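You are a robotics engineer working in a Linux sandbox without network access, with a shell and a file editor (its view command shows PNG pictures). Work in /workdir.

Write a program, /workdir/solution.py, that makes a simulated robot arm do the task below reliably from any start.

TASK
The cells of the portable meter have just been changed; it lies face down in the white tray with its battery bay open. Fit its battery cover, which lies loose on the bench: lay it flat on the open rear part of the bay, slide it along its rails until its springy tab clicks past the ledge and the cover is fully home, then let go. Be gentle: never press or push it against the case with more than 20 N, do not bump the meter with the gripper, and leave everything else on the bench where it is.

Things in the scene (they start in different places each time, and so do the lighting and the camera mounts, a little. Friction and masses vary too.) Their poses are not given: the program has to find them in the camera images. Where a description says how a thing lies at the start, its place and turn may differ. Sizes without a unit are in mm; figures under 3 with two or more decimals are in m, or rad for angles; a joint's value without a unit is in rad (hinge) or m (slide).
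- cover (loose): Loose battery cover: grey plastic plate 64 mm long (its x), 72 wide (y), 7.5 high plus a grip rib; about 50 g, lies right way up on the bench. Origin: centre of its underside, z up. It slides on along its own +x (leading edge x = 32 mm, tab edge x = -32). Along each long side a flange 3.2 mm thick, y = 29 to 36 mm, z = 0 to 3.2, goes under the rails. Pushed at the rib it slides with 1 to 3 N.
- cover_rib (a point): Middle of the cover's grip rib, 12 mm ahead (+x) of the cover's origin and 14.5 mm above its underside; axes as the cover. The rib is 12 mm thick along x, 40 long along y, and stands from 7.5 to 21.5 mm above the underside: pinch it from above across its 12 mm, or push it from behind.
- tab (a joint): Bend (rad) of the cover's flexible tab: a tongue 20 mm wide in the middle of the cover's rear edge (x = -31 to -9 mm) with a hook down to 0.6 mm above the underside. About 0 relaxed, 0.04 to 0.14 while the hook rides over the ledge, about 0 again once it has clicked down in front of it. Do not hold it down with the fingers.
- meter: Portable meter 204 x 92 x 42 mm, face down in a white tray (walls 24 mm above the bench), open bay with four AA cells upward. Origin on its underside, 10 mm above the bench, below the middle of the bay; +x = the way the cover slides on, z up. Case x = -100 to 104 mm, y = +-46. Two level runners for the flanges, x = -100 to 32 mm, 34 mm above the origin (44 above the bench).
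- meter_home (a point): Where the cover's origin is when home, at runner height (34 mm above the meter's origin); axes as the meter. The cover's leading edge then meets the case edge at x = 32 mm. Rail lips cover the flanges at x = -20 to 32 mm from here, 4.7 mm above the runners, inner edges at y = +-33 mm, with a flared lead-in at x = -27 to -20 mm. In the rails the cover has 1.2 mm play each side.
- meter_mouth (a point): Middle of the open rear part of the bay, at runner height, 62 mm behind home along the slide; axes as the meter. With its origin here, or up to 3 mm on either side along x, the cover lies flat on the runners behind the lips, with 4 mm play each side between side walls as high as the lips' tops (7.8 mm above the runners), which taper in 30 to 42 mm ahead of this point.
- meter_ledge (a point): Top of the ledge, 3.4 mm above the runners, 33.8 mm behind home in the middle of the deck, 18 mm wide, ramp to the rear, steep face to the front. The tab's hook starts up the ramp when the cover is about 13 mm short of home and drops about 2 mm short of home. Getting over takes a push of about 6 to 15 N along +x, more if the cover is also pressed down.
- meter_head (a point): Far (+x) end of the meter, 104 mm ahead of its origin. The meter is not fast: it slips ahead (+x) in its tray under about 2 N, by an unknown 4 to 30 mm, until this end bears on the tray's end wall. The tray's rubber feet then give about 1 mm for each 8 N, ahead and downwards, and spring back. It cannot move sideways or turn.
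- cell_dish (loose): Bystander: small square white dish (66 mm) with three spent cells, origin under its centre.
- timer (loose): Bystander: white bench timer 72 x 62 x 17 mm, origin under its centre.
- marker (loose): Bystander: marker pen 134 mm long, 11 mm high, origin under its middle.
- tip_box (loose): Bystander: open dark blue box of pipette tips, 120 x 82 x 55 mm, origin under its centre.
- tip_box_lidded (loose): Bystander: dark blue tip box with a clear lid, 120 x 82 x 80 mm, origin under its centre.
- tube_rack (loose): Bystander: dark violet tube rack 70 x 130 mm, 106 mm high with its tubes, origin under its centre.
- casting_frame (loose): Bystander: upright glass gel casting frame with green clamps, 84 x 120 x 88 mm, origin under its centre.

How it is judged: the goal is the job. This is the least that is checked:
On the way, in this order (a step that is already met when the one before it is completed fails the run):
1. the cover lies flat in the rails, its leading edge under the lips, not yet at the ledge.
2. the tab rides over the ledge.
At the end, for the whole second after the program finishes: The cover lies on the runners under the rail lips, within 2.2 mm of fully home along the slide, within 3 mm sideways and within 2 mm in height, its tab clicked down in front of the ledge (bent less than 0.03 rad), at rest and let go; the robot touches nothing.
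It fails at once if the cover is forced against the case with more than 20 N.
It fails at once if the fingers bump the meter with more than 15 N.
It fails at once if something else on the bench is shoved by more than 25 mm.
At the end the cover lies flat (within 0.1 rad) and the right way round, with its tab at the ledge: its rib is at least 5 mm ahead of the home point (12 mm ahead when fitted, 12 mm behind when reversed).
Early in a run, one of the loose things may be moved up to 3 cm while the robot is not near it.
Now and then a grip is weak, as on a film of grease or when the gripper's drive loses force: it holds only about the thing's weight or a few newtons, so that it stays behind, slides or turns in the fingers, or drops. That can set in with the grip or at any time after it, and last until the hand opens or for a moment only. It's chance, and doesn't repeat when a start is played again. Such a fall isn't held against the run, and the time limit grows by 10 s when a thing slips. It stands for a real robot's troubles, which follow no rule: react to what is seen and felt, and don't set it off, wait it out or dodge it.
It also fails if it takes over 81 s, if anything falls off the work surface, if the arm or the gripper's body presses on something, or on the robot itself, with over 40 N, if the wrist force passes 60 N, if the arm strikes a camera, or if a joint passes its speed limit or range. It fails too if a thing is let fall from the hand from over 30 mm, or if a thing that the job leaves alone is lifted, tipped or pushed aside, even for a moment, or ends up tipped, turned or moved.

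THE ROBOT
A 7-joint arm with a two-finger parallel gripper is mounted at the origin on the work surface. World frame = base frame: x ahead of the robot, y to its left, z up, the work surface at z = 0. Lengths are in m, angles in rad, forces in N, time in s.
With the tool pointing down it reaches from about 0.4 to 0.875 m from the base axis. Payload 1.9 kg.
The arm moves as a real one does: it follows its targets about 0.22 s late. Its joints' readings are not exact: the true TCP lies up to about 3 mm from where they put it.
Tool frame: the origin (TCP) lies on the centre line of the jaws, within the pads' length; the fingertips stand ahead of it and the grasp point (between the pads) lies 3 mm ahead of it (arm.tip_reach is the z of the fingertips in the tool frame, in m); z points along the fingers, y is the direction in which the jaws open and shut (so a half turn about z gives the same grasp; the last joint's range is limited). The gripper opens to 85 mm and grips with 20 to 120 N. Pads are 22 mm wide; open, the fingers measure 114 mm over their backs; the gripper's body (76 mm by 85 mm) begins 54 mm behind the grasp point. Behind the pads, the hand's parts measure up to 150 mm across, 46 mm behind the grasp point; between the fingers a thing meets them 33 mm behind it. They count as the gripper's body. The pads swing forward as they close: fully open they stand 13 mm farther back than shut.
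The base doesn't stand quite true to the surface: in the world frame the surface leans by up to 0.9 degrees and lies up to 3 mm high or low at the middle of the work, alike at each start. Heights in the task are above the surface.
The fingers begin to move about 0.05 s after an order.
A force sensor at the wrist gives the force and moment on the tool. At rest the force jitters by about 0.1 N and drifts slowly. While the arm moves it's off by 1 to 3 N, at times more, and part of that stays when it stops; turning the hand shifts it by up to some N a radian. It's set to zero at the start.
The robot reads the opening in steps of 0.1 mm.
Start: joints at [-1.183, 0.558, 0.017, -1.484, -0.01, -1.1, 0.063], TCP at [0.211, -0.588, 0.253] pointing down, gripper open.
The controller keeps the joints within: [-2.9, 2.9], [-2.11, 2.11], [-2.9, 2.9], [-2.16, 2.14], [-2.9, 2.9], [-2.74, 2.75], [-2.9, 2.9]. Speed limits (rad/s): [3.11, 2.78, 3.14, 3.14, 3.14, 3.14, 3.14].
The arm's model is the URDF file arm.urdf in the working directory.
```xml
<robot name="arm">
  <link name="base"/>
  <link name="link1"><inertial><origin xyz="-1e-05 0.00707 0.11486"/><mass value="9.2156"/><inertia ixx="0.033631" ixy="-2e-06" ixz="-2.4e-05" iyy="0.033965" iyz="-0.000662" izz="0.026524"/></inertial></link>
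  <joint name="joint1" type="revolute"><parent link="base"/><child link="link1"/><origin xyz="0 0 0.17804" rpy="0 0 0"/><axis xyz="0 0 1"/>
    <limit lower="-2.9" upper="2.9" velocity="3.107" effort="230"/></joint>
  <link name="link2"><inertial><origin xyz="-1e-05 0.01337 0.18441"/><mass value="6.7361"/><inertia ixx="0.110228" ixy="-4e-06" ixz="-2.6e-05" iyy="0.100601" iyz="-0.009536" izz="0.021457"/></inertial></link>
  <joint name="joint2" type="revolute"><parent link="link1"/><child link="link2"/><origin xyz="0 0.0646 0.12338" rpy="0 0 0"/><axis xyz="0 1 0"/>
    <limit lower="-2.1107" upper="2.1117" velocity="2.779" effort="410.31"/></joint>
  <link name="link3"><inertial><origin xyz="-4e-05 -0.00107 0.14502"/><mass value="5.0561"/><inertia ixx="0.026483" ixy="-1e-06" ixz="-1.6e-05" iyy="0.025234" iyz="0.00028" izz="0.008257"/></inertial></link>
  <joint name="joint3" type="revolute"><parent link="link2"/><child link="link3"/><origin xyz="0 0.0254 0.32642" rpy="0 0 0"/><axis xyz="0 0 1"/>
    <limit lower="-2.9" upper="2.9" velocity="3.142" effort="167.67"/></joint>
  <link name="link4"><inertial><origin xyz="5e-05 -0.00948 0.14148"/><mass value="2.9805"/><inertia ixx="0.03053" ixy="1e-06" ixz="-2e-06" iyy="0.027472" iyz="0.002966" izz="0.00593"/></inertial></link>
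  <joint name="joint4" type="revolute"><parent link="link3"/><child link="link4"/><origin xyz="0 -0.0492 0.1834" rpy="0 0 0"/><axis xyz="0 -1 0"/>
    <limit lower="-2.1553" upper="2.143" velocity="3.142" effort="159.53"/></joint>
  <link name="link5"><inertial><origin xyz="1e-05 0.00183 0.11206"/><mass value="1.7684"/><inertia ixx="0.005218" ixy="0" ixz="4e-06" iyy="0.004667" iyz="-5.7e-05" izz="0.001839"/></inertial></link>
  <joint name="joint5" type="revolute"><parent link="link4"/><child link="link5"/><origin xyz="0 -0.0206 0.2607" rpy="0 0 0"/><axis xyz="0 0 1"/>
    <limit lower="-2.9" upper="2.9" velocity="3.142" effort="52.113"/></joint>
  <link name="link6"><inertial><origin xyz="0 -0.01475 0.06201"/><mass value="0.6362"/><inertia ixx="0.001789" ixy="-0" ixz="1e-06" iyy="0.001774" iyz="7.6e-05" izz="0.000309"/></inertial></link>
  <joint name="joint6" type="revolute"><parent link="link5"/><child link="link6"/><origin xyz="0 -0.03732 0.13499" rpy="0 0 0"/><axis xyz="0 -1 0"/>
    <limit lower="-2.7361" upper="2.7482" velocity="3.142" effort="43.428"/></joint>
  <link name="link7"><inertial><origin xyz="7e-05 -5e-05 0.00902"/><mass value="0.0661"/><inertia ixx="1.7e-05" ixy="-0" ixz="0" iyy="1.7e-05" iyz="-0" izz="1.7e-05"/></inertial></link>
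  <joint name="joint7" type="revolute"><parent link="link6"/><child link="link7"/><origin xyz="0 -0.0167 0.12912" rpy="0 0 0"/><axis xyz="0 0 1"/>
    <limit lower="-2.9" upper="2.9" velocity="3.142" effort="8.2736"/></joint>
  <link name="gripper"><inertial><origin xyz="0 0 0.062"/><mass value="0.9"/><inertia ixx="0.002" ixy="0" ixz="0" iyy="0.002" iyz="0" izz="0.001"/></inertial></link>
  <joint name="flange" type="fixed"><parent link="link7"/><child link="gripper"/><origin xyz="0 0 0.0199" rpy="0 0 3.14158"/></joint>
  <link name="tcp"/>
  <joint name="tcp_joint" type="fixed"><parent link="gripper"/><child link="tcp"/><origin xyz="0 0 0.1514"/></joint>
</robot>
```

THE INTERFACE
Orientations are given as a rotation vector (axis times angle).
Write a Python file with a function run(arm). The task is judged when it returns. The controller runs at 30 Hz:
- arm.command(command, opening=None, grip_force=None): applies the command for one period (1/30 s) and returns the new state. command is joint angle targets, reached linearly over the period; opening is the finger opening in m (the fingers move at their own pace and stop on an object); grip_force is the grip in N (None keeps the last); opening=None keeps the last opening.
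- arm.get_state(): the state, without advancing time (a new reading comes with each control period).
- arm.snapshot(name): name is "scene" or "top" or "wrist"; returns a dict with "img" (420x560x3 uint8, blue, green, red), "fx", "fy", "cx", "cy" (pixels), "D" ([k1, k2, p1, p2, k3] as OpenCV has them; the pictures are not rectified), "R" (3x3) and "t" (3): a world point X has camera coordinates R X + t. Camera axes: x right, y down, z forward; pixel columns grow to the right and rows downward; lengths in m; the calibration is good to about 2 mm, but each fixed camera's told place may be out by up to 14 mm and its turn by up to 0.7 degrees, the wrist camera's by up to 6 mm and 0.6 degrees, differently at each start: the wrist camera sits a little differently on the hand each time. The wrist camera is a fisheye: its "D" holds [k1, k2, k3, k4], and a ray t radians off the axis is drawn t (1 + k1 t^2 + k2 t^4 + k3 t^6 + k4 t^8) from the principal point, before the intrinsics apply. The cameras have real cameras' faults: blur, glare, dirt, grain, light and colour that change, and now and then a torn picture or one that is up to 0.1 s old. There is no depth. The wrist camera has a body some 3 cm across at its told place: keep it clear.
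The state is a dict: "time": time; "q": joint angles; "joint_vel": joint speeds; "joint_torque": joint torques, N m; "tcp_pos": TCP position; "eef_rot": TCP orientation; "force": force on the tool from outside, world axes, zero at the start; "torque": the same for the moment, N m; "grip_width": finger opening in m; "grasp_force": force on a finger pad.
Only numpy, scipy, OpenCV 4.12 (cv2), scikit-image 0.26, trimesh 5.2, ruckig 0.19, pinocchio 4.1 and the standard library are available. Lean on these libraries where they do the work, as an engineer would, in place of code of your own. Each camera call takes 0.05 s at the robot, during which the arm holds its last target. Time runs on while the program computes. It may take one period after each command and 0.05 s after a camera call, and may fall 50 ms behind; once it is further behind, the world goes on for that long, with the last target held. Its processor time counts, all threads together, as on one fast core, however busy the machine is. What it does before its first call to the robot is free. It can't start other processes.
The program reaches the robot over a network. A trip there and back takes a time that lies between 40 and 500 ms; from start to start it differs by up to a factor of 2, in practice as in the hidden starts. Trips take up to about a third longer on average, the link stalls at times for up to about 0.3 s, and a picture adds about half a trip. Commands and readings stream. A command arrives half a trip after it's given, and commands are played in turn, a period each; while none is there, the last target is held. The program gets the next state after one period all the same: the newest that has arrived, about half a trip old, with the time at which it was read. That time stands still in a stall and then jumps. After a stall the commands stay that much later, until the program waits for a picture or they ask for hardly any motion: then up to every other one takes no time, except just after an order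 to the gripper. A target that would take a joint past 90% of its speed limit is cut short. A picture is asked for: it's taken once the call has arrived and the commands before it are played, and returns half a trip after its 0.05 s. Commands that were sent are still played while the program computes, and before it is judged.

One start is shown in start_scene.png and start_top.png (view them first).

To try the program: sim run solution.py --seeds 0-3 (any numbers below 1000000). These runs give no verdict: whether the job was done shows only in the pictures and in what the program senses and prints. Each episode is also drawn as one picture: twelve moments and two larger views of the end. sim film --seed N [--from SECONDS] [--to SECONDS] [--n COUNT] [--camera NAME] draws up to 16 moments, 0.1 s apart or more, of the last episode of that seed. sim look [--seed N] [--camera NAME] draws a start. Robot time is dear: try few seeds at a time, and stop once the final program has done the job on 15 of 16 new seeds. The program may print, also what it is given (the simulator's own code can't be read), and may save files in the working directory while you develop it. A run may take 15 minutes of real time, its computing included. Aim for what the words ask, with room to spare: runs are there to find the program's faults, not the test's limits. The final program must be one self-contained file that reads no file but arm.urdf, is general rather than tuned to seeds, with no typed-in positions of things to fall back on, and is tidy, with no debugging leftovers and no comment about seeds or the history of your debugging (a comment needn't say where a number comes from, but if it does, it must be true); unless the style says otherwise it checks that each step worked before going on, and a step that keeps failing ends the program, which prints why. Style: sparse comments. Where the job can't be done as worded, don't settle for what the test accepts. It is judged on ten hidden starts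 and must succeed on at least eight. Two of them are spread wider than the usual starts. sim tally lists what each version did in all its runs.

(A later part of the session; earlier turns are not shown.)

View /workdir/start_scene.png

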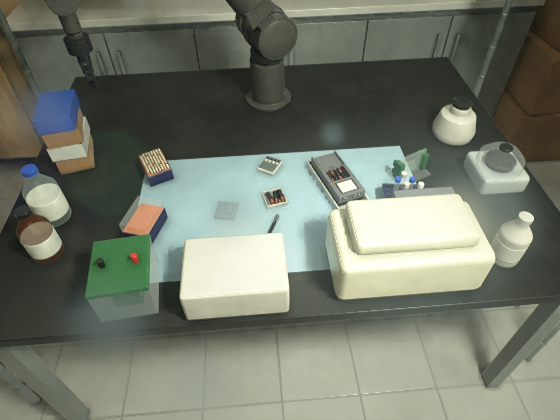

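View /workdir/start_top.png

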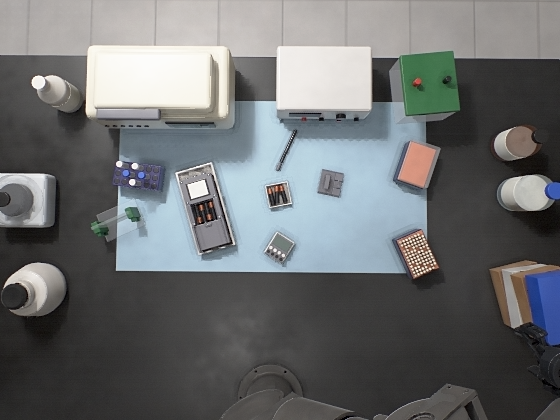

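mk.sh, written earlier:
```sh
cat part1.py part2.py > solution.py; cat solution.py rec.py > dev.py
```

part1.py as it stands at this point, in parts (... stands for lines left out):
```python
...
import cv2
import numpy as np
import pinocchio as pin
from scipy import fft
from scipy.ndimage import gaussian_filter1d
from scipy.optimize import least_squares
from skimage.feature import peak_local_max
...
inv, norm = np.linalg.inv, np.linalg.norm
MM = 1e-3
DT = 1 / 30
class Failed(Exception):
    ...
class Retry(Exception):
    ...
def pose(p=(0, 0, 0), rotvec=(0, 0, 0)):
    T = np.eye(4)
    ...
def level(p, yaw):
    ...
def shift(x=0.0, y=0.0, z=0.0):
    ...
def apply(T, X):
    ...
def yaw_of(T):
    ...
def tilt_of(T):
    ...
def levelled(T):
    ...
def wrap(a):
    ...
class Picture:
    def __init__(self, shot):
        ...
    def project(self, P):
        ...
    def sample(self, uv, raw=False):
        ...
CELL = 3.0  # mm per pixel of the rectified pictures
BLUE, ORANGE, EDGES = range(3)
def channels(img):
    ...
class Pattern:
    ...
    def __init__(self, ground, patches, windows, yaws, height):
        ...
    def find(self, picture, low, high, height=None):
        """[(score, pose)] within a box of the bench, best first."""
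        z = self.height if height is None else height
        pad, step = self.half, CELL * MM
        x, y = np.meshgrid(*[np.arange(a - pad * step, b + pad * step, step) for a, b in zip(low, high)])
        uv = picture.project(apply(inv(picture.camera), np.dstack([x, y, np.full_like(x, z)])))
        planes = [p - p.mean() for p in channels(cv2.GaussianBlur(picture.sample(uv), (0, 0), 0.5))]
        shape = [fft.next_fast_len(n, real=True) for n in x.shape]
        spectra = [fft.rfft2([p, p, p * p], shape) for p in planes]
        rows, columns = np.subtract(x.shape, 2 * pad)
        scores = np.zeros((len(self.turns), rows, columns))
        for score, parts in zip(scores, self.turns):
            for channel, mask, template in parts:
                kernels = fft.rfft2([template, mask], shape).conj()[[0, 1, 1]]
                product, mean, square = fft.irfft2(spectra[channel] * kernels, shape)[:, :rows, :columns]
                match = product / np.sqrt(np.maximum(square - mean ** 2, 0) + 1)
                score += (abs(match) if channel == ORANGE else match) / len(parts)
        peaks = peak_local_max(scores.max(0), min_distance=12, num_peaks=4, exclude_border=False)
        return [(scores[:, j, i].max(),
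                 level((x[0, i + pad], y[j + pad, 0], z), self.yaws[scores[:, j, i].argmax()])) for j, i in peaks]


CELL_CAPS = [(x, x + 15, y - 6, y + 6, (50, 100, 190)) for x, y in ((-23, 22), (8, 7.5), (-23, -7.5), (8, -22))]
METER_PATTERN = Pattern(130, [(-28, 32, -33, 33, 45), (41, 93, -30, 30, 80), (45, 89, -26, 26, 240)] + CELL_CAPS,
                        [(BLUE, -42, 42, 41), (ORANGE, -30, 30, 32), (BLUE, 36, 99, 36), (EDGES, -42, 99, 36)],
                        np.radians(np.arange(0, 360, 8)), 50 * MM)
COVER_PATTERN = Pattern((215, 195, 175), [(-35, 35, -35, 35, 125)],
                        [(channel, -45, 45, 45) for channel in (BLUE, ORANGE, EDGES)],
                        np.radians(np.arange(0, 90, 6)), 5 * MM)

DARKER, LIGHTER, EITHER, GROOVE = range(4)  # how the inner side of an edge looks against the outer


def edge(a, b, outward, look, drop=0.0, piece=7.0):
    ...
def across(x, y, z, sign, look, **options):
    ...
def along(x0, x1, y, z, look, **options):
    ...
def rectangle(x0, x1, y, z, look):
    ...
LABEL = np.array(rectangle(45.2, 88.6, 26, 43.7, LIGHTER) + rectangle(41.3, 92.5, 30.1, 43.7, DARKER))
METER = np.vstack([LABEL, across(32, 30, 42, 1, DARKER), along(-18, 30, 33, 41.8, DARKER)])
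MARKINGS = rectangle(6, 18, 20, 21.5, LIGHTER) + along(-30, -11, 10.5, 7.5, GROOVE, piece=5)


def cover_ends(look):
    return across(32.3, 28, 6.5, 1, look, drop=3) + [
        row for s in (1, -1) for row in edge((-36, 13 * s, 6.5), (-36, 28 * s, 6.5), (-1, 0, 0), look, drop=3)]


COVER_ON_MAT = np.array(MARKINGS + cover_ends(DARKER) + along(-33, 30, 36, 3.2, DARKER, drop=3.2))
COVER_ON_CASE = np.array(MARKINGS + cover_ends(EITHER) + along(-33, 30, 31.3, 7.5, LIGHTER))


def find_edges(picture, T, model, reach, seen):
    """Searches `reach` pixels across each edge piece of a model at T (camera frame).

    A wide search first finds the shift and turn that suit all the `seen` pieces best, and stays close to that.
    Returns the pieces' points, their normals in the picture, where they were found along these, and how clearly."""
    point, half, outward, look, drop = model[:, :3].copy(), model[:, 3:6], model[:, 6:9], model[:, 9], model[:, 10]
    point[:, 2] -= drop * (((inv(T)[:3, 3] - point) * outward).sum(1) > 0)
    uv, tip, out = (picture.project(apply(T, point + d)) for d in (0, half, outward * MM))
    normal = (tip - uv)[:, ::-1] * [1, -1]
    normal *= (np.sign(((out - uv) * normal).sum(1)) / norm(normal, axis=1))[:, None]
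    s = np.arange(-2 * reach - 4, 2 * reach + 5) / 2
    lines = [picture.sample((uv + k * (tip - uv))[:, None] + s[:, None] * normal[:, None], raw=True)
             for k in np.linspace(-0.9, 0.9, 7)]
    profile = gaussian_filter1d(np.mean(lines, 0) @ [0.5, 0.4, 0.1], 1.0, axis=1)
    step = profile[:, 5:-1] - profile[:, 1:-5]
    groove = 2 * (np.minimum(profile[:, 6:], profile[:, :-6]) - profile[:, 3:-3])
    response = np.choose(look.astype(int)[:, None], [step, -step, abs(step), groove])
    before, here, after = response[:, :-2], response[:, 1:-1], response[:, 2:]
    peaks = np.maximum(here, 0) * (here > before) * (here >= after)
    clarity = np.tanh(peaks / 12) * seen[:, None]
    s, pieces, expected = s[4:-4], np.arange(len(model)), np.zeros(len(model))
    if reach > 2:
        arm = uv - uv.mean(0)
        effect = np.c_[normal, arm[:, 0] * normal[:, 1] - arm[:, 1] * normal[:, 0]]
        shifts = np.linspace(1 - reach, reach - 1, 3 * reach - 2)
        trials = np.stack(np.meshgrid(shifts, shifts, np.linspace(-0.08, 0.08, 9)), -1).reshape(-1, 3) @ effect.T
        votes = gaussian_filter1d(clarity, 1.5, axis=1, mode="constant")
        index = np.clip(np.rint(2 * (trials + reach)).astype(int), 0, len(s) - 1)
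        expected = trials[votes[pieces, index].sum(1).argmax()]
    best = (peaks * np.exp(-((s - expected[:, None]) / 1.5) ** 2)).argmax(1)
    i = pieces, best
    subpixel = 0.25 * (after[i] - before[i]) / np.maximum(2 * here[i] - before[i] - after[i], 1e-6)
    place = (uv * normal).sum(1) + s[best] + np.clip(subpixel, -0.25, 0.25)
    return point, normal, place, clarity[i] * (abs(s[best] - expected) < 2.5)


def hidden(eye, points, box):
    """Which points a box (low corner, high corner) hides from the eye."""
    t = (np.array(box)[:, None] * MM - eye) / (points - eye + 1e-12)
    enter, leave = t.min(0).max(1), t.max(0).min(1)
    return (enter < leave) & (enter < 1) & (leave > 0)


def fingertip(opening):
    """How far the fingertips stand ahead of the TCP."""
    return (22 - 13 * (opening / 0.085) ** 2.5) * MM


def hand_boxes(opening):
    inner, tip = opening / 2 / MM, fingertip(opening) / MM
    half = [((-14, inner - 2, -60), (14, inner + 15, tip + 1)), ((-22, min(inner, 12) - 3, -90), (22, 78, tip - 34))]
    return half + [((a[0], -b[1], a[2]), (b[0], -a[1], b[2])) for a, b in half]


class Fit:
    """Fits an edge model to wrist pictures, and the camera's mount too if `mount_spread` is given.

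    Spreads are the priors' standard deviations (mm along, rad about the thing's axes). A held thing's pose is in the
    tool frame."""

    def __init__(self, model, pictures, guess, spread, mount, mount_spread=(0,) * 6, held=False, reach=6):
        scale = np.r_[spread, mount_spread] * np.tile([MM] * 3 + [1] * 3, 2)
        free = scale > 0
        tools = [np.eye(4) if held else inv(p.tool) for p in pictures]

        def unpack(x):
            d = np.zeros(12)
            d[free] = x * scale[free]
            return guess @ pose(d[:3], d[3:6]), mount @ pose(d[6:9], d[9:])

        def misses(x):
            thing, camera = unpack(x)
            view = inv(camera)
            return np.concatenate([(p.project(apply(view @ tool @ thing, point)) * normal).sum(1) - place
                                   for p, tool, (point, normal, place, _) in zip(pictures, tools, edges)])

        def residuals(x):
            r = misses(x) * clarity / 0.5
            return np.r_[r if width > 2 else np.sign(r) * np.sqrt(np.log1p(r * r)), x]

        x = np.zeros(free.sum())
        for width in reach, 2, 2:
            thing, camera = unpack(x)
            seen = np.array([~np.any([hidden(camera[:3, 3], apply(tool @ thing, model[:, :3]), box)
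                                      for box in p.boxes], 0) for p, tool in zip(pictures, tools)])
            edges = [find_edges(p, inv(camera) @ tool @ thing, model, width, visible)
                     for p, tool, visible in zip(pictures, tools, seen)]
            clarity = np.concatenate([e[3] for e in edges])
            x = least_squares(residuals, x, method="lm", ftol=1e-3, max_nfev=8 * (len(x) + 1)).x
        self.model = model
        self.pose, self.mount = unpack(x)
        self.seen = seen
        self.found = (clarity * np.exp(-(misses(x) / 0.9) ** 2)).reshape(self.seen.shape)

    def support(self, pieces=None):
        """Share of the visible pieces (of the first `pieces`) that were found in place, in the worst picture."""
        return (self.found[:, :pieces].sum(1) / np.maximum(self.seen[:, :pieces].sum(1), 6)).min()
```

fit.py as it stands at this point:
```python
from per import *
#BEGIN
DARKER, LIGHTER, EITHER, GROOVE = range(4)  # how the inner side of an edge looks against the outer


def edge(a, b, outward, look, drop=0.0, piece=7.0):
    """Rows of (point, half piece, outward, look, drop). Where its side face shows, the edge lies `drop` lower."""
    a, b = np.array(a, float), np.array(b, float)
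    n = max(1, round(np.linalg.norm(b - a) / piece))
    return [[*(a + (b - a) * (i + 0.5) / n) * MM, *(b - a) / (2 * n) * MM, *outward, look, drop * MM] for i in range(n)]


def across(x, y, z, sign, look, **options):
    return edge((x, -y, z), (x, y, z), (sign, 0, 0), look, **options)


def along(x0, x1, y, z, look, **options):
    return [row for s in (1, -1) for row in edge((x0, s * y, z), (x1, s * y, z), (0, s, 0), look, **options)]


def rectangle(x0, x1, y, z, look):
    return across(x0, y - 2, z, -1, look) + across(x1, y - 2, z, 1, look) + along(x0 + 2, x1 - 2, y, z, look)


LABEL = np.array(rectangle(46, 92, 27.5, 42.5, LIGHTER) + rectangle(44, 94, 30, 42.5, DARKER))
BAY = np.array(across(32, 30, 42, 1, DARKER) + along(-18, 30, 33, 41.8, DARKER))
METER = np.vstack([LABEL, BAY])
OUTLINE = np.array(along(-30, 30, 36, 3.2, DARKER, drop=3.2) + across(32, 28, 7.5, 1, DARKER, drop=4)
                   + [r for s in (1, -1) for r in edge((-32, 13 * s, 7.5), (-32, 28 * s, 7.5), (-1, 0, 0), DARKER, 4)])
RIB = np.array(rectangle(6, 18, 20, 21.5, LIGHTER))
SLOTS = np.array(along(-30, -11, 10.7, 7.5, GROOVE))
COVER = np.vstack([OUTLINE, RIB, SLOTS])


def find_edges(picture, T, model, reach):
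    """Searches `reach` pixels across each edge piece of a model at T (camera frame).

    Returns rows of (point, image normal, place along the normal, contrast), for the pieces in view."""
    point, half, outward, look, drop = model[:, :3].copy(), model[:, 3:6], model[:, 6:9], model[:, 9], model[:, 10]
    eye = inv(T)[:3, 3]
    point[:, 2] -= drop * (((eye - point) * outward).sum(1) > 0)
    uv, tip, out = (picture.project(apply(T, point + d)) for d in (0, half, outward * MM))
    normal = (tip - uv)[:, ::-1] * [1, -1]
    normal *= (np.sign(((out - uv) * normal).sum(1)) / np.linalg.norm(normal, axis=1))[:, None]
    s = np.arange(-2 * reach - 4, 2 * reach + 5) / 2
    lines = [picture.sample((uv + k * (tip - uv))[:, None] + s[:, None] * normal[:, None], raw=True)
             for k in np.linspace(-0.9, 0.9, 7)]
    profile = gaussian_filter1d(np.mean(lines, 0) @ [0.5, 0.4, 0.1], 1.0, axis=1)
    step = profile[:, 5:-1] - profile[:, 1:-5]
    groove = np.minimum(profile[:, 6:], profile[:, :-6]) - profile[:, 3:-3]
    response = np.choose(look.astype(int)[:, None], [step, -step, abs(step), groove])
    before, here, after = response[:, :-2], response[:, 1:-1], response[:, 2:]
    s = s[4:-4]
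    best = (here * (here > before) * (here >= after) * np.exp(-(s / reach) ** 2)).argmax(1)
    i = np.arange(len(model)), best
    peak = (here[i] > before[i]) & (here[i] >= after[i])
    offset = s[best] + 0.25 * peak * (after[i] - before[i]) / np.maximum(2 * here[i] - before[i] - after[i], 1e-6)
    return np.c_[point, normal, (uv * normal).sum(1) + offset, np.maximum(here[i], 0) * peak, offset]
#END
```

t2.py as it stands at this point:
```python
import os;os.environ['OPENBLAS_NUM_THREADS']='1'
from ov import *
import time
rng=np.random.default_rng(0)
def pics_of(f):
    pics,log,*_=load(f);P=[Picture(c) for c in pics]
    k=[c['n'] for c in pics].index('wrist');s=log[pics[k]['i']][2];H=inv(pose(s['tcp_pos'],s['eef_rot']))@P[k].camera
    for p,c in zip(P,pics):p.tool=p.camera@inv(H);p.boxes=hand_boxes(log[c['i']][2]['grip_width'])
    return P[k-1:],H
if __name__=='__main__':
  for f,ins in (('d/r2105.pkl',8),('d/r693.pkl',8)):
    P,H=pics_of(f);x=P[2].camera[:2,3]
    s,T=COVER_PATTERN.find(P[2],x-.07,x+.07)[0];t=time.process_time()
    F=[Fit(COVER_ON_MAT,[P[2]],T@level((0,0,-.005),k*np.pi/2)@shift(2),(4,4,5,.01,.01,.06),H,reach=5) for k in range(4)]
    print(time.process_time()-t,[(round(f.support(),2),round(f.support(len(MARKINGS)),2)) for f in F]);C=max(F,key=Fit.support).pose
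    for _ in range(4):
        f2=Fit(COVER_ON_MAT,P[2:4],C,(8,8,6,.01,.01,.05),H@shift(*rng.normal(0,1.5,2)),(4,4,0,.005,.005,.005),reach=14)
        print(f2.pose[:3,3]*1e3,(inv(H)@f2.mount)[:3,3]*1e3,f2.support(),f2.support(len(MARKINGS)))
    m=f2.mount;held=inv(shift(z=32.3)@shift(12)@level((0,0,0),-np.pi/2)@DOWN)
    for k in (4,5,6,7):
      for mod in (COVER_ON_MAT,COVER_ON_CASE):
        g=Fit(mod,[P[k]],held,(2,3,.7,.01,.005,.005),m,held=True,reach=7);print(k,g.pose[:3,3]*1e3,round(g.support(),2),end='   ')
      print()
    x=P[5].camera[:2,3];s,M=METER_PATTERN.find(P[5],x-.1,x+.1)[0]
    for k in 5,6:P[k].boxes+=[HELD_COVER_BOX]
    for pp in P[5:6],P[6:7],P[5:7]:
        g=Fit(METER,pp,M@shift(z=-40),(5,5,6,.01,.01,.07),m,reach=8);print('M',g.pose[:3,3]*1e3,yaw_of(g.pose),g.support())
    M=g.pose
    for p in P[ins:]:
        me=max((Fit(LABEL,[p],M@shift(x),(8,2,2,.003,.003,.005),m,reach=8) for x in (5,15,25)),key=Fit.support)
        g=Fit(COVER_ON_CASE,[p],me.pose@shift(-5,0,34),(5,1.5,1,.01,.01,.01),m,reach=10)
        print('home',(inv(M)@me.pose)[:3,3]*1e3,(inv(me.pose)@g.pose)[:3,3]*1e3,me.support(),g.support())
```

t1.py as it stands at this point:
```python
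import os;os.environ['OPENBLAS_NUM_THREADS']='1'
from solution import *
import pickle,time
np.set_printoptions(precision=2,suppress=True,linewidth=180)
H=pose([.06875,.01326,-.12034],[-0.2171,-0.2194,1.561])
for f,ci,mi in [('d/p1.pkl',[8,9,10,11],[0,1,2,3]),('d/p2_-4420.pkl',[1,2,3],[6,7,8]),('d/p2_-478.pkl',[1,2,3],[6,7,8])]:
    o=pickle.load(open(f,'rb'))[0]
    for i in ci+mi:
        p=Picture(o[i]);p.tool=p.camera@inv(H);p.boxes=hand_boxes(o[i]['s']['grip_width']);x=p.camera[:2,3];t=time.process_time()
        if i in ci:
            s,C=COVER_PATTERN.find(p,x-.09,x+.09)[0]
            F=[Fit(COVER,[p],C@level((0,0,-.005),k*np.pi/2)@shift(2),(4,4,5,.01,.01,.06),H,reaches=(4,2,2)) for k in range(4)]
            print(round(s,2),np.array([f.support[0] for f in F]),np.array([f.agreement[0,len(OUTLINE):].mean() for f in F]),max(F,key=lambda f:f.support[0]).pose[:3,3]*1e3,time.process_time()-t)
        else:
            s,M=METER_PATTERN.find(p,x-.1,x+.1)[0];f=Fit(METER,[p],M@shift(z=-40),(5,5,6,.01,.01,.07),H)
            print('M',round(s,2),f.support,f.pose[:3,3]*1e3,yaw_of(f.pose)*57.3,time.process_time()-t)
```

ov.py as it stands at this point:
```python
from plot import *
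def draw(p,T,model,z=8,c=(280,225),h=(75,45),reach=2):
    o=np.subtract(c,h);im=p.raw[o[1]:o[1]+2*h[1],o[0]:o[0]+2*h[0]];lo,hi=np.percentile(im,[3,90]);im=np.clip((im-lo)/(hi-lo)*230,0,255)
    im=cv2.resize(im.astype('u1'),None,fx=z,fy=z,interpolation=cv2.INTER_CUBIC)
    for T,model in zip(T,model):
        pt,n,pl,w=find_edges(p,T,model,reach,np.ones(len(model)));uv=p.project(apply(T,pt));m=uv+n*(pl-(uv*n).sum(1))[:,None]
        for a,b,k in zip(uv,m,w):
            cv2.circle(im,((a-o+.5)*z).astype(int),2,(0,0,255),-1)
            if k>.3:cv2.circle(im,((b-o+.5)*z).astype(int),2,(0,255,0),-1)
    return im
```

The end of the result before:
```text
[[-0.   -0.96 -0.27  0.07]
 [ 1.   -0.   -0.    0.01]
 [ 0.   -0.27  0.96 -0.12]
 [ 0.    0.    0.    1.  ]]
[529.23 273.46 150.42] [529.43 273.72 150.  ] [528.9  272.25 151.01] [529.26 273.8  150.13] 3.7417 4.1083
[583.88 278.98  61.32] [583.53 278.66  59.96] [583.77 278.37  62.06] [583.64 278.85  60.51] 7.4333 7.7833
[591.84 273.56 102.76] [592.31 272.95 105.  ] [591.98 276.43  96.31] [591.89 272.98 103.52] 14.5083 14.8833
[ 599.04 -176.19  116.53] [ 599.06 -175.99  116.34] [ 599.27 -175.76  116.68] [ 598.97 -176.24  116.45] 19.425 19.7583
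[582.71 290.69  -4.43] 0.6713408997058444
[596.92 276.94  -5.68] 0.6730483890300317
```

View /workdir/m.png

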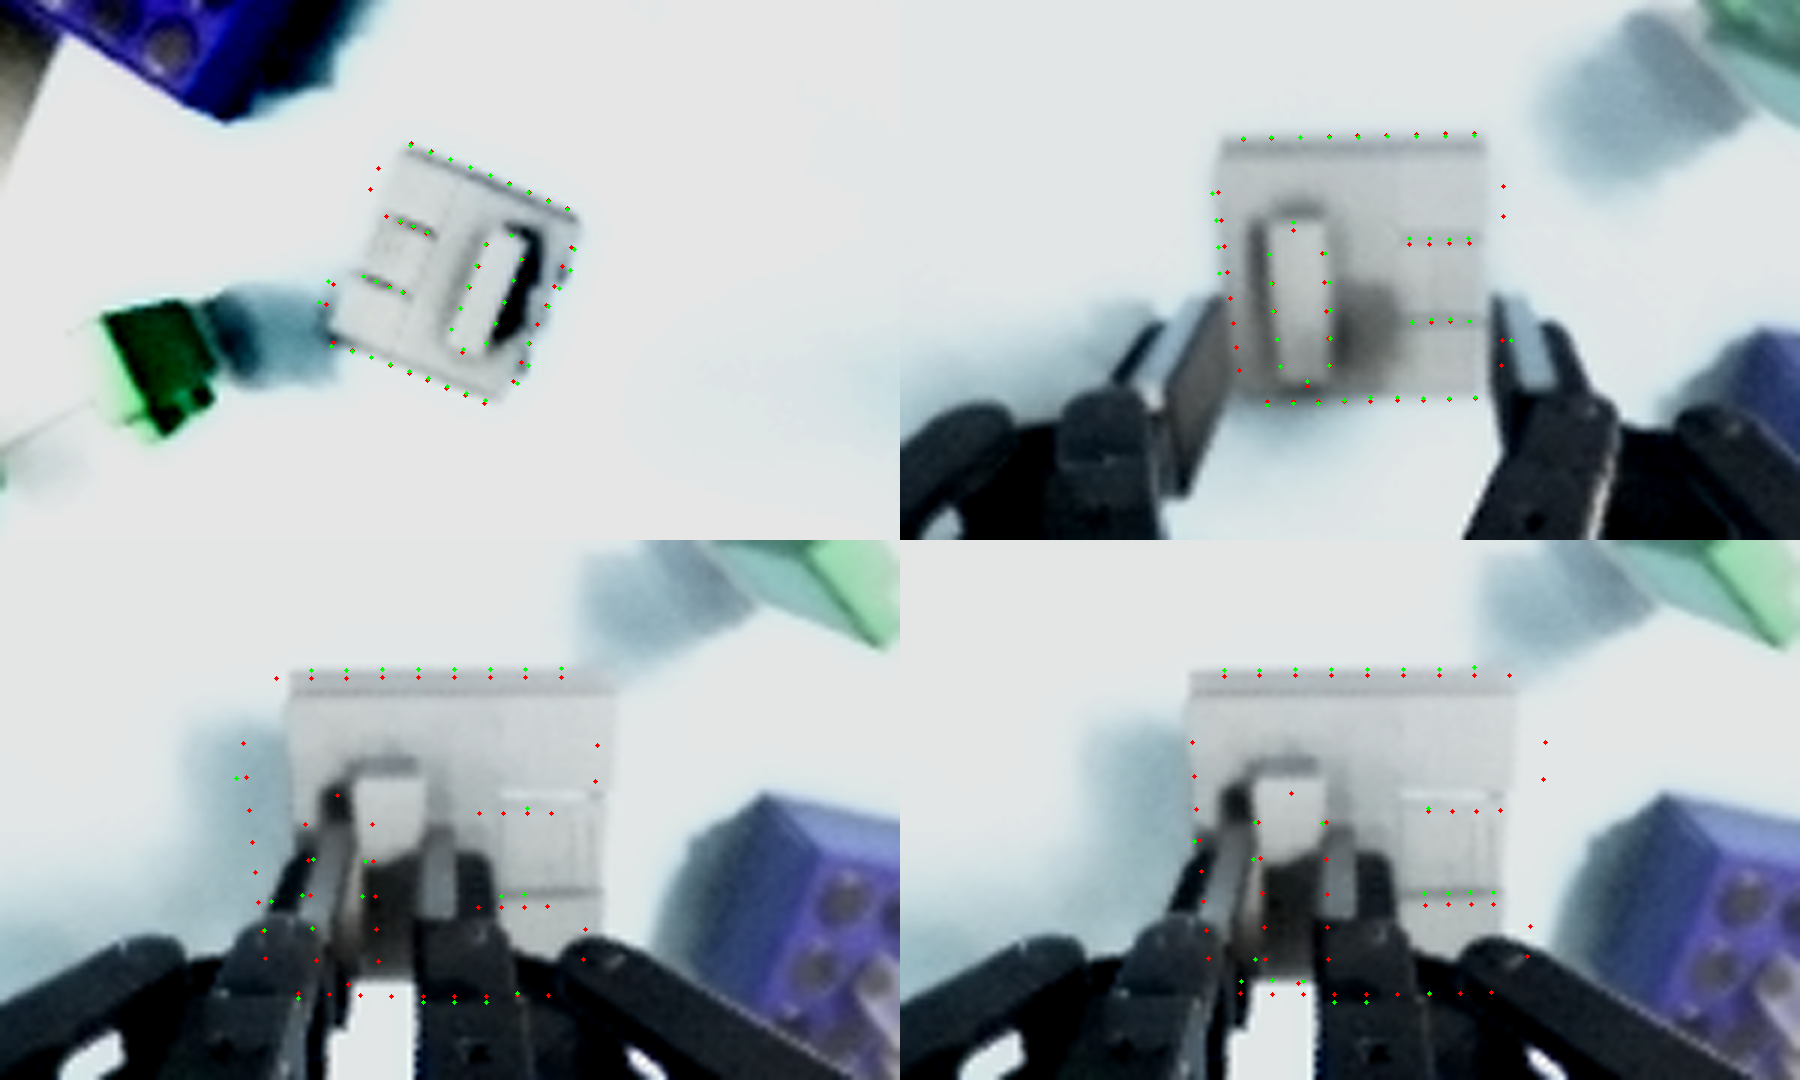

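```bash
cd /workdir; python - <<'E'
s=open('part1.py').read()
s=s.replace('''    return across(32.3, 28, 6.5, 1, look, drop=3) + [
        row for s in (1, -1) for row in edge((-36, 13 * s, 6.5), (-36, 28 * s, 6.5), (-1, 0, 0), look, drop=3)]''','''    return across(32, 28, 7.5, 1, look, drop=3.5) + [
        row for s in (1, -1) for row in edge((-32, 13 * s, 7.5), (-32, 30 * s, 7.5), (-1, 0, 0), look, 3.5, 5.5)]''')
s=s.replace("along(-33, 30,","along(-30, 30,").replace("(-35, 35, -35, 35, 125)","(-34, 34, -34, 34, 125)")
s=s.replace("def hand_boxes",'''def pad_edges(opening):
    """The outline of the pads' inner faces as the wrist camera sees it, in the tool frame."""
    tip, rows = fingertip(opening) / MM, []
    for s in 1, -1:
        y = s * opening / 2 / MM
        rows += edge((-9, y, tip), (9, y, tip), (0, -s, 0), DARKER, piece=4)
        rows += edge((-11, y, tip - 2), (-11, y, tip - 24), (0, -s, 0), DARKER, piece=6)
        rows += edge((11, y + s, tip), (11, y + 5 * s, tip), (1, 0, 0), DARKER)
    return np.array(rows)


def hand_boxes''')
s=s.replace("for box in p.boxes], 0) for p, tool","for box in p.boxes], 0) & np.ones(len(model), bool) for p, tool")
open('part1.py','w').write(s)
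E
sh mk.sh; python - <<'E'
from t2 import *
import copy
he=pickle.load(open('d/he.pkl','rb'));I=[]
H0=pose([.06875,.01326,-.12034],[-0.2171,-0.2194,1.561])
D=[(pics_of(f)[0][k],.05) for f in('d/r2105.pkl','d/r693.pkl') for k in (2,3)]
for f,ks in (('d/p2_-4420.pkl',(2,3,4)),('d/p2_-478.pkl',(2,3,4))):
    o=pickle.load(open(f,'rb'))[0]
    for k in ks:
        p=Picture(o[k]);p.tool=p.camera@inv(H0);D.append((p,o[k]['s']['grip_width']))
for p,w in D:
    q=copy.copy(p);q.boxes=[]
    f=Fit(pad_edges(w),[q],np.eye(4),(0,)*6,H0,(4,4,0,0,0,0),held=True,reach=9);print(w,(inv(H0)@f.mount)[:3,3]*1e3,f.support())
    I.append(draw(p,[inv(f.mount)],[pad_edges(w)],z=4,c=(270,250),h=(55,35)))
P,H=pics_of('d/r693.pkl');m=H@shift(4.6,-3.8);x=P[5].camera[:2,3];s,M=METER_PATTERN.find(P[5],x-.1,x+.1)[0];P[5].boxes+=[HELD_COVER_BOX]
g=Fit(METER,P[5:6],M@shift(z=-40),(5,5,6,.01,.01,.07),m,reach=8);print(yaw_of(M),g.seen*1)
I.append(draw(P[5],[inv(m)@inv(P[5].tool)@g.pose],[METER],z=4,c=(235,205),h=(55,35)));I.append(I[-1])
cv2.imwrite('m.png',np.vstack([np.hstack(I[k:k+4]) for k in (0,4,8)]))
E
python t2.py | grep -v '^\[' | cut -c1-150
```

View /workdir/m.png

```text
0.05 [-1.4  -0.52  0.  ] 0.568288643494594
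0.05 [-1.31 -2.22  0.  ] 0.6958970772901223
0.05 [ 4.55 -1.29  0.  ] 0.6852033075553727
0.05 [3.84 1.17 0.  ] 0.45707883056533394
0.085359 [-1.22  0.08  0.  ] 0.45121923333977765
0.02997 [-1.11  2.66  0.  ] 0.6903184623212031
0.02997 [-1.19  4.78  0.  ] 0.5961119033110269
0.085359 [-0.62 -3.34  0.  ] 0.8208876037857894
0.02997 [-0.77 -1.03  0.  ] 0.7776522902680687
0.02997 [-0.78 -5.8   0.  ] 0.7329385148971093
0.13962634015954636 [[1 1 1 1 1 0 0 1 1 1 1 1 1 1 0 1 1 1 1 1 1 1 1 1 1 1 1 1 1 1 1 0 0 0 1 1 1 1 1 1 1 1 0 0 1 1 1 1 1 1 1 1 1 1 1 1 1 1 1 1 1 0 0 0 0 0 0 0 0 0 0 0 1 1 1 1 1 1 1]]
0.17951295999999983 [(np.float64(0.28), np.float64(0.1)), (np.float64(0.42), np.float64(0.1)), (np.float64(0.26), np.float64(0.08)), (np.float64(0.65)
4 [ 2.14 18.72 32.16] 0.46   4 [ 3.   19.26 32.21] 0.46   
5 [ 4.91 17.42 32.63] 0.33   5 [ 4.44 17.54 32.7 ] 0.54   
6 [ 8.82  8.07 32.26] 0.47   6 [ 4.53  8.35 32.39] 0.39   
7 [ 7.97 10.93 32.27] 0.42   7 [ 4.28 15.19 32.58] 0.45   
M [ 591.87 -199.14   12.34] -0.30004667730383844 0.9712108326003586
M [ 590.24 -199.23   14.18] -0.30065078378870347 0.9074095850687194
M [ 591.97 -199.31   12.  ] -0.3007173561232948 0.8821306468219583
home [ 8.97  0.28 -2.05] [-0.68  0.12 33.56] 0.9758332649961735 0.7550955698183034
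home [ 8.95  0.26 -2.06] [-0.61  0.2  33.75] 0.9775356402426294 0.7167232897711967
home [ 8.99  0.25 -2.33] [-1.11  0.02 33.29] 0.9747604721151009 0.7917206408379196
home [ 8.93  0.25 -2.14] [-0.68  0.08 33.81] 0.9717638378556392 0.7556673015586417
home [ 8.96  0.26 -2.22] [-0.94  0.07 33.55] 0.9694710772394274 0.7752316645243109
home [ 8.96  0.25 -2.22] [-1.02  0.17 33.62] 0.9737642919053408 0.7898694662109793
0.18197467199999995 [(np.float64(0.57), np.float64(0.06)), (np.float64(0.5), np.float64(0.07)), (np.float64(0.78), np.float64(0.61)), (np.float64(0.53
4 [ 0.56 11.72 32.57] 0.69   4 [ 1.34 11.65 32.55] 0.5   
5 [ 5.78 11.59 32.42] 0.28   5 [ 0.75 11.71 32.46] 0.59   
6 [ 2.34 14.98 31.84] 0.31   6 [ 1.01 15.15 32.24] 0.59   
7 [ 3.77 18.31 32.16] 0.5   7 [ 0.72 11.71 32.56] 0.79   
M [ 603.93 -179.31    8.38] 0.11925066464060113 0.7710409457730097
M [ 603.13 -181.74   10.51] 0.14590629733369057 0.8235186274455619
M [ 603.53 -182.31    9.78] 0.1567479643930172 0.8135948222724674
home [24.37  0.11 -2.  ] [-1.27  1.14 34.24] 0.9550309208668821 0.6771109500702701
home [24.35  0.12 -1.94] [-1.28  0.94 34.32] 0.9512148246765169 0.7216664086896419
```

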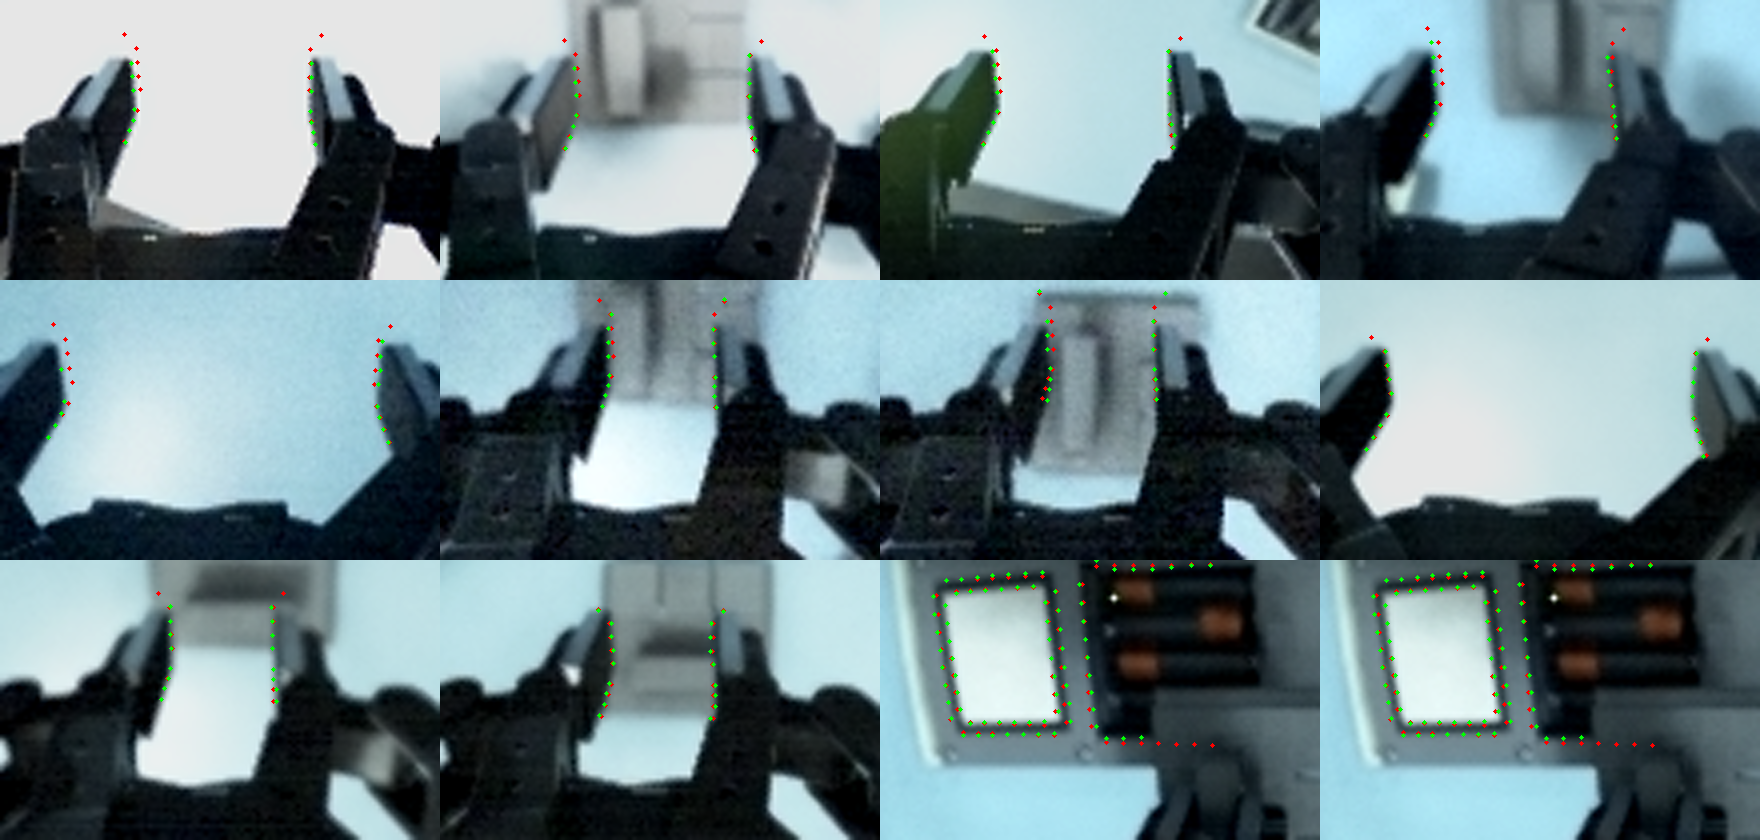

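```bash
cd /workdir; python - <<'E'
from t2 import *
for f in 'd/r693.pkl','d/r2105.pkl':
  P,H=pics_of(f);pics,log,C,t,Pp,F,W=load(f)
  class A:
    def get_state(s):return log[0][2]
  r=Robot(A())
  for c,p in list(zip(pics,P))[2:9]:
    i=c['i'];pin.framesForwardKinematics(r.model,r.data,log[i][0]);T=r.data.oMf[r.frame].homogeneous;d=inv(T)@p.tool
    print(d[:3,3]*1e3,pin.log3(d[:3,:3])*1e3,t[i-16],t[i-1],t[i],[round(float(abs(log[k][2]['joint_vel']).max()),3) for k in (i-6,i-3,i-1,i)])
P,H=pics_of('d/r693.pkl')
cv2.imwrite('m.png',cv2.resize(np.hstack([P[k].raw[130:290,150:370] for k in (5,6)]).astype('u1'),None,fx=4,fy=4,interpolation=cv2.INTER_CUBIC))
E
```

View /workdir/m.png

```text
[-0.3   0.36 -0.55] [0.61 0.93 1.31] 3.0167 3.5167 3.8583 [0.087, 0.04, 0.027, 0.004]
[-0.35  0.73 -1.54] [-2.2  -0.21  0.8 ] 5.6917 6.1833 6.55 [0.119, 0.055, 0.037, 0.008]
[-0.12 -0.63  2.73] [1.01 0.56 0.63] 12.8417 13.375 13.7167 [0.322, 0.273, 0.175, 0.012]
[ 0.47 -0.33 -1.71] [ 2.18  2.08 -1.51] 16.25 16.7583 17.0917 [0.093, 0.056, 0.027, 0.012]
[ 0.29 -0.24 -0.41] [-0.11  1.28 -0.72] 17.5833 18.1083 18.425 [0.078, 0.033, 0.016, 0.002]
[-0.37 -0.35  1.24] [ 0.65 -0.54 -0.11] 21.5333 22.0583 22.4167 [0.006, 0.008, 0.002, 0.001]
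[0.37 0.1  0.16] [-0.48 -0.63  0.54] 33.7917 34.3 34.6083 [0.072, 0.034, 0.017, 0.004]
[-0.29  0.14 -0.42] [0.8  0.68 1.16] 3.2333 3.7417 4.1083 [0.09, 0.044, 0.025, 0.004]
[-0.37  0.3  -1.36] [-0.81 -1.28 -0.37] 6.95 7.4333 7.7833 [0.114, 0.055, 0.036, 0.006]
[0.42 0.64 2.24] [-0.04  0.7  -0.86] 14.0333 14.5083 14.8833 [0.294, 0.19, 0.152, 0.01]
[ 0.2  -0.04 -0.18] [ 0.5  -0.06  0.69] 18.925 19.425 19.7583 [0.053, 0.021, 0.011, 0.001]
[ 0.07 -0.47  0.21] [-0.44  0.02  1.32] 20.2667 20.75 21.1083 [0.175, 0.1, 0.054, 0.004]
[-0.22  0.01  0.72] [-0.18  0.19 -1.29] 24.0583 24.7833 25.25 [0.004, 0.004, 0.001, 0.001]
[ 1.17 -0.09 -0.54] [0.75 0.82 0.68] 36.6417 37.1417 37.5083 [0.117, 0.04, 0.024, 0.007]
```

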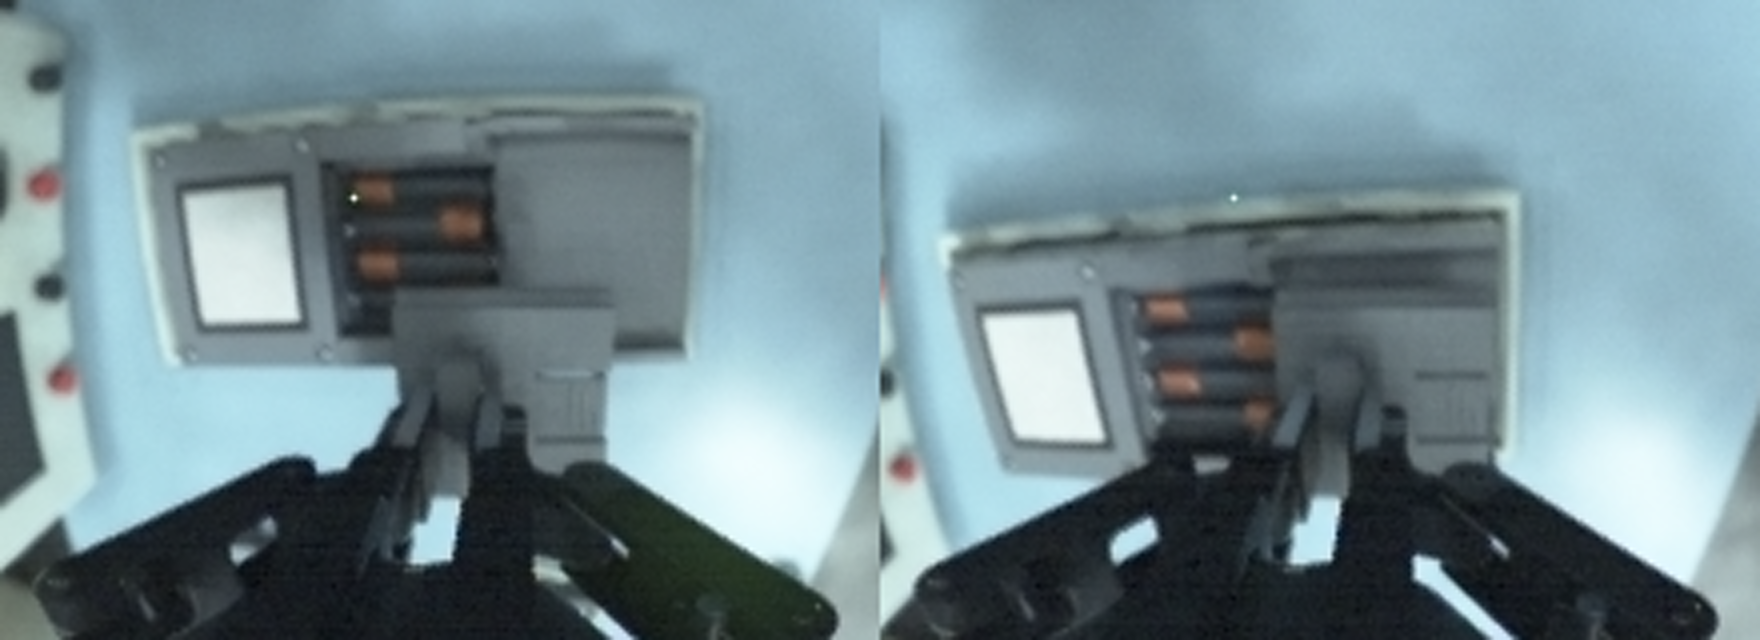

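```bash
cd /workdir; python - <<'E'
s=open('part1.py').read()
a=s.index("def find_edges");b=s.index("def hidden")
s=s[:a]+'''class Scan:
    """Edge strength across each piece of a model at T (camera frame), up to `reach` pixels to either side."""

    def __init__(self, picture, T, model, reach, seen):
        point, half, outward, look, drop = model[:, :3].copy(), model[:, 3:6], model[:, 6:9], model[:, 9], model[:, 10]
        point[:, 2] -= drop * (((inv(T)[:3, 3] - point) * outward).sum(1) > 0)
        uv, tip, out = (picture.project(apply(T, point + d)) for d in (0, half, outward * MM))
        normal = (tip - uv)[:, ::-1] * [1, -1]
        normal *= (np.sign(((out - uv) * normal).sum(1)) / norm(normal, axis=1))[:, None]
        s = np.arange(-2 * reach - 4, 2 * reach + 5) / 2
        lines = [picture.sample((uv + k * (tip - uv))[:, None] + s[:, None] * normal[:, None], raw=True)
                 for k in np.linspace(-0.9, 0.9, 7)]
        profile = gaussian_filter1d(np.mean(lines, 0) @ [0.5, 0.4, 0.1], 1.0, axis=1)
        step = profile[:, 5:-1] - profile[:, 1:-5]
        groove = 2 * (np.minimum(profile[:, 6:], profile[:, :-6]) - profile[:, 3:-3])
        response = np.choose(look.astype(int)[:, None], [step, -step, abs(step), groove])
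        before, here, after = response[:, :-2], response[:, 1:-1], response[:, 2:]
        peaks = np.maximum(here, 0) * (here > before) * (here >= after) * seen[:, None]
        s = s[4:-4]
        i = np.arange(len(model)), (peaks * np.exp(-(s / 1.5) ** 2)).argmax(1)
        subpixel = 0.25 * (after[i] - before[i]) / np.maximum(2 * here[i] - before[i] - after[i], 1e-6)
        self.picture, self.point, self.normal, self.centre = picture, point, normal, (uv * normal).sum(1)
        self.nearest = s[i[1]] + np.clip(subpixel, -0.25, 0.25)
        self.clarity = np.tanh(peaks[i] / 12)
        self.votes = 3.8 * gaussian_filter1d(np.tanh(peaks / 12), 1.5, axis=1, mode="constant")

    def offsets(self, T):
        """How many pixels outwards each piece moves if the model is at T instead."""
        return (self.picture.project(apply(T, self.point)) * self.normal).sum(1) - self.centre

    def score(self, offsets):
        width = self.votes.shape[1]
        index = np.clip(np.rint(2 * offsets).astype(int) + width // 2, 0, width - 1)
        return self.votes[np.arange(len(self.point)), index].sum(-1)


'''+s[b:]
a=s.index("class Fit:");b=s.index("    def support")
s=s[:a]+'''class Fit:
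    """Fits an edge model to wrist pictures: a vote over place and turn, then robust least squares.

    `spread` is the guess's standard deviation (mm along, rad about the thing's axes).
    A held thing's pose is in the tool frame."""

    def __init__(self, model, pictures, guess, spread, mount, held=False):
        scale = np.array(spread) * [MM, MM, MM, 1, 1, 1]
        tools = [np.eye(4) if held else inv(p.tool) for p in pictures]
        views = [inv(mount) @ tool for tool in tools]

        def posed(x):
            return guess @ pose(x[:3] * scale[:3], x[3:] * scale[3:])

        def scan(x, reach):
            self.seen = np.array([visible(mount[:3, 3], apply(tool @ posed(x), model[:, :3]), p.boxes)
                                  for p, tool in zip(pictures, tools)])
            return [Scan(p, view @ posed(x), model, reach, seen) for p, view, seen in zip(pictures, views, self.seen)]

        def misses(x):
            T = posed(x)
            return np.array([s.offsets(view @ T) - s.nearest for s, view in zip(scans, views)])

        def residuals(x):
            r = (misses(x) * clarity / 0.5).ravel()
            return np.r_[np.sign(r) * np.sqrt(np.log1p(r * r)), x]

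        scans = scan(np.zeros(6), 24)
        effects = np.array([[s.offsets(view @ posed(x)) for x in np.eye(6)] for s, view in zip(scans, views)])
        counts = np.minimum(np.ceil(3 * abs(effects).max((0, 2))).astype(int), 16) * [1, 1, 0, 0, 0, 1]
        trials = np.stack(np.meshgrid(*[np.arange(-n, n + 1) * 2.5 / max(n, 1) for n in counts]), -1).reshape(-1, 6)
        votes = sum(s.score(trials @ effect) for s, effect in zip(scans, effects))
        x = trials[(votes - 0.5 * (trials ** 2).sum(1)).argmax()]
        for reach in 3, 2, 2:
            scans = scan(x, reach)
            clarity = np.array([s.clarity for s in scans])
            x = least_squares(residuals, x, ftol=1e-3, max_nfev=10).x
        self.model, self.pose = model, posed(x)
        self.found = clarity * np.exp(-(misses(x) / 0.9) ** 2)

'''+s[b:]
a=s.index("def hidden");b=s.index("def fingertip")
s=s[:a]+'''def visible(eye, points, boxes):
    """Which points none of the boxes (low corner, high corner, in mm) hides from the eye."""
    t = (np.reshape(boxes, (-1, 2, 1, 3)) * MM - eye) / (points - eye + 1e-12)
    enter, leave = t.min(1).max(-1), t.max(1).min(-1)
    return ~((enter < leave) & (enter < 1) & (leave > 0)).any(0)


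'''+s[b:]
s=s.replace("        rows += edge((11, y + s, tip), (11, y + 5 * s, tip), (1, 0, 0), DARKER)\n","")
open('part1.py','w').write(s)
s=open('ov.py').read()
s=s.replace("pt,n,pl,w=find_edges(p,T,model,reach,np.ones(len(model)));","S=Scan(p,T,model,reach,np.ones(len(model)));pt,n,pl,w=S.point,S.normal,S.centre+S.nearest,S.clarity;")
open('ov.py','w').write(s)
E
sh mk.sh; cat > t3.py <<'E'
from t2 import *
import copy
for f,dz in (('d/r2105.pkl',3.),('d/r693.pkl',1.2)):
    P,H=pics_of(f);Q=[copy.copy(p) for p in P[2:4]]
    for q in Q:q.boxes=[]
    t=time.process_time();g=Fit(pad_edges(.05),Q,np.eye(4),(4,3,3,0,0,0),H,held=True);print('pads',g.pose[:3,3]*1e3,g.support(),time.process_time()-t)
    m=shift(0,-g.pose[1,3]*1e3)@H
    for k in 2,3:
        x=P[k].camera[:2,3];s,T=COVER_PATTERN.find(P[k],x-.09,x+.09)[0];t=time.process_time()
        F=[Fit(COVER_ON_MAT,[P[k]],T@level((0,0,-.005),j*np.pi/2),(3,3,5,.01,.01,.04),m) for j in range(4)]
        print(round(s,2),time.process_time()-t,np.array([(f.support(),f.support(len(MARKINGS))) for f in F]).ravel(),max(F,key=Fit.support).pose[:3,3]*1e3)
    m=shift(z=-dz)@m;held=inv(shift(z=32.3)@shift(12)@level((0,0,0),-np.pi/2)@DOWN)
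    for k in (4,5,6,7):
      for mod in (COVER_ON_MAT,COVER_ON_CASE):
        g=Fit(mod,[P[k]],held,(.7,3,1,.01,.005,.005),m,held=True);print(k,g.pose[:3,3]*1e3,round(g.support(),2),end='   ')
      print()
    x=P[5].camera[:2,3];s,M=METER_PATTERN.find(P[5],x-.1,x+.1)[0]
    for k in 5,6:P[k].boxes+=[HELD_COVER_BOX]
    for mod in METER,np.vstack([METER,along(-95,100,46,42,EITHER,piece=10)]):
      for pp in P[5:6],P[6:7],P[5:7]:
        t=time.process_time();g=Fit(mod,pp,M@shift(z=-40),(4,4,6,.01,.01,.04),m);print('M',g.pose[:3,3]*1e3,np.array([yaw_of(g.pose)*57.3,g.support(),time.process_time()-t]))
    M=g.pose
    for p in P[8:10]:
        me=Fit(LABEL,[p],M@shift(15),(8,1.5,2,.003,.003,.005),m)
        g=Fit(COVER_ON_CASE,[p],me.pose@shift(-5,0,34),(5,1.5,1,.01,.01,.01),m)
        print('home',(inv(M)@me.pose)[:3,3]*1e3,(inv(me.pose)@g.pose)[:3,3]*1e3,me.support(),g.support())
E
python t3.py
```

```text
pads [-1.28  1.33 -4.41] 0.8375834406690239 0.07188577599999979
0.38 0.20962878600000012 [0.28 0.1  0.42 0.09 0.25 0.08 0.66 0.84] [582.14 291.82  -4.84]
0.56 0.2824840030000004 [0.37 0.11 0.52 0.02 0.44 0.23 0.7  0.62] [596.81 275.94  -5.79]
4 [-3.74 11.55 32.49] 0.55   4 [-2.99 11.5  32.37] 0.62   
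5 [-1.37 12.22 32.21] 0.33   5 [-1.49 11.8  32.35] 0.72   
6 [ 3.31 12.24 32.44] 0.35   6 [-1.55 11.91 32.8 ] 0.64   
7 [ 2.31 12.39 32.64] 0.46   7 [-1.62 12.41 32.32] 0.67   
M [ 602.33 -197.15   17.47] [-17.19   0.98   0.08]
M [ 600.47 -197.33   19.81] [-17.36   0.91   0.07]
M [ 602.37 -197.24   17.39] [-17.29   0.88   0.13]
M [ 603.14 -197.     16.08] [-17.06   0.87   0.19]
M [ 597.61 -198.96   22.37] [-15.97   0.82   0.11]
M [ 602.91 -197.14   16.59] [-17.23   0.61   0.19]
home [ 8.78  0.09 -2.01] [-0.64  0.14 33.33] 0.9757864782390406 0.7569273017471337
home [ 8.77  0.07 -2.02] [-0.69  0.2  33.33] 0.9780989996979536 0.7310315946932193
pads [-0.84 -4.44 -4.06] 0.7414575221485756 0.06731493599999983
0.84 0.1994294330000006 [0.57 0.05 0.5  0.07 0.78 0.61 0.46 0.07] [612.71 118.94   1.7 ]
0.72 0.19333579200000006 [0.53 0.   0.58 0.04 0.71 0.5  0.6  0.05] [616.54 115.    -1.45]
4 [-3.6  11.66 32.  ] 0.69   4 [-2.83 11.64 31.95] 0.48   
5 [ 1.63 11.69 32.34] 0.25   5 [-3.47 11.68 31.85] 0.6   
6 [-1.54 12.   31.8 ] 0.16   6 [-3.52 11.43 32.36] 0.72   
7 [-0.5  11.75 32.15] 0.52   7 [-3.57 11.7  32.14] 0.8   
M [ 603.66 -178.39   11.18] [9.11 0.84 0.06]
M [ 603.49 -177.96   12.11] [8.59 0.84 0.06]
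M [ 603.32 -178.58   12.07] [9.03 0.83 0.11]
M [ 603.68 -179.51   11.29] [9.69 0.76 0.07]
M [ 602.06 -180.4    14.14] [9.91 0.83 0.08]
M [ 603.84 -179.69   11.34] [9.81 0.76 0.14]
home [24.12  0.23 -1.86] [-1.24  1.88 34.56] 0.9484024890339259 0.6718915715734438
home [24.1   0.24 -1.82] [-1.29  1.66 34.64] 0.9456566214507187 0.7149360670247477
```

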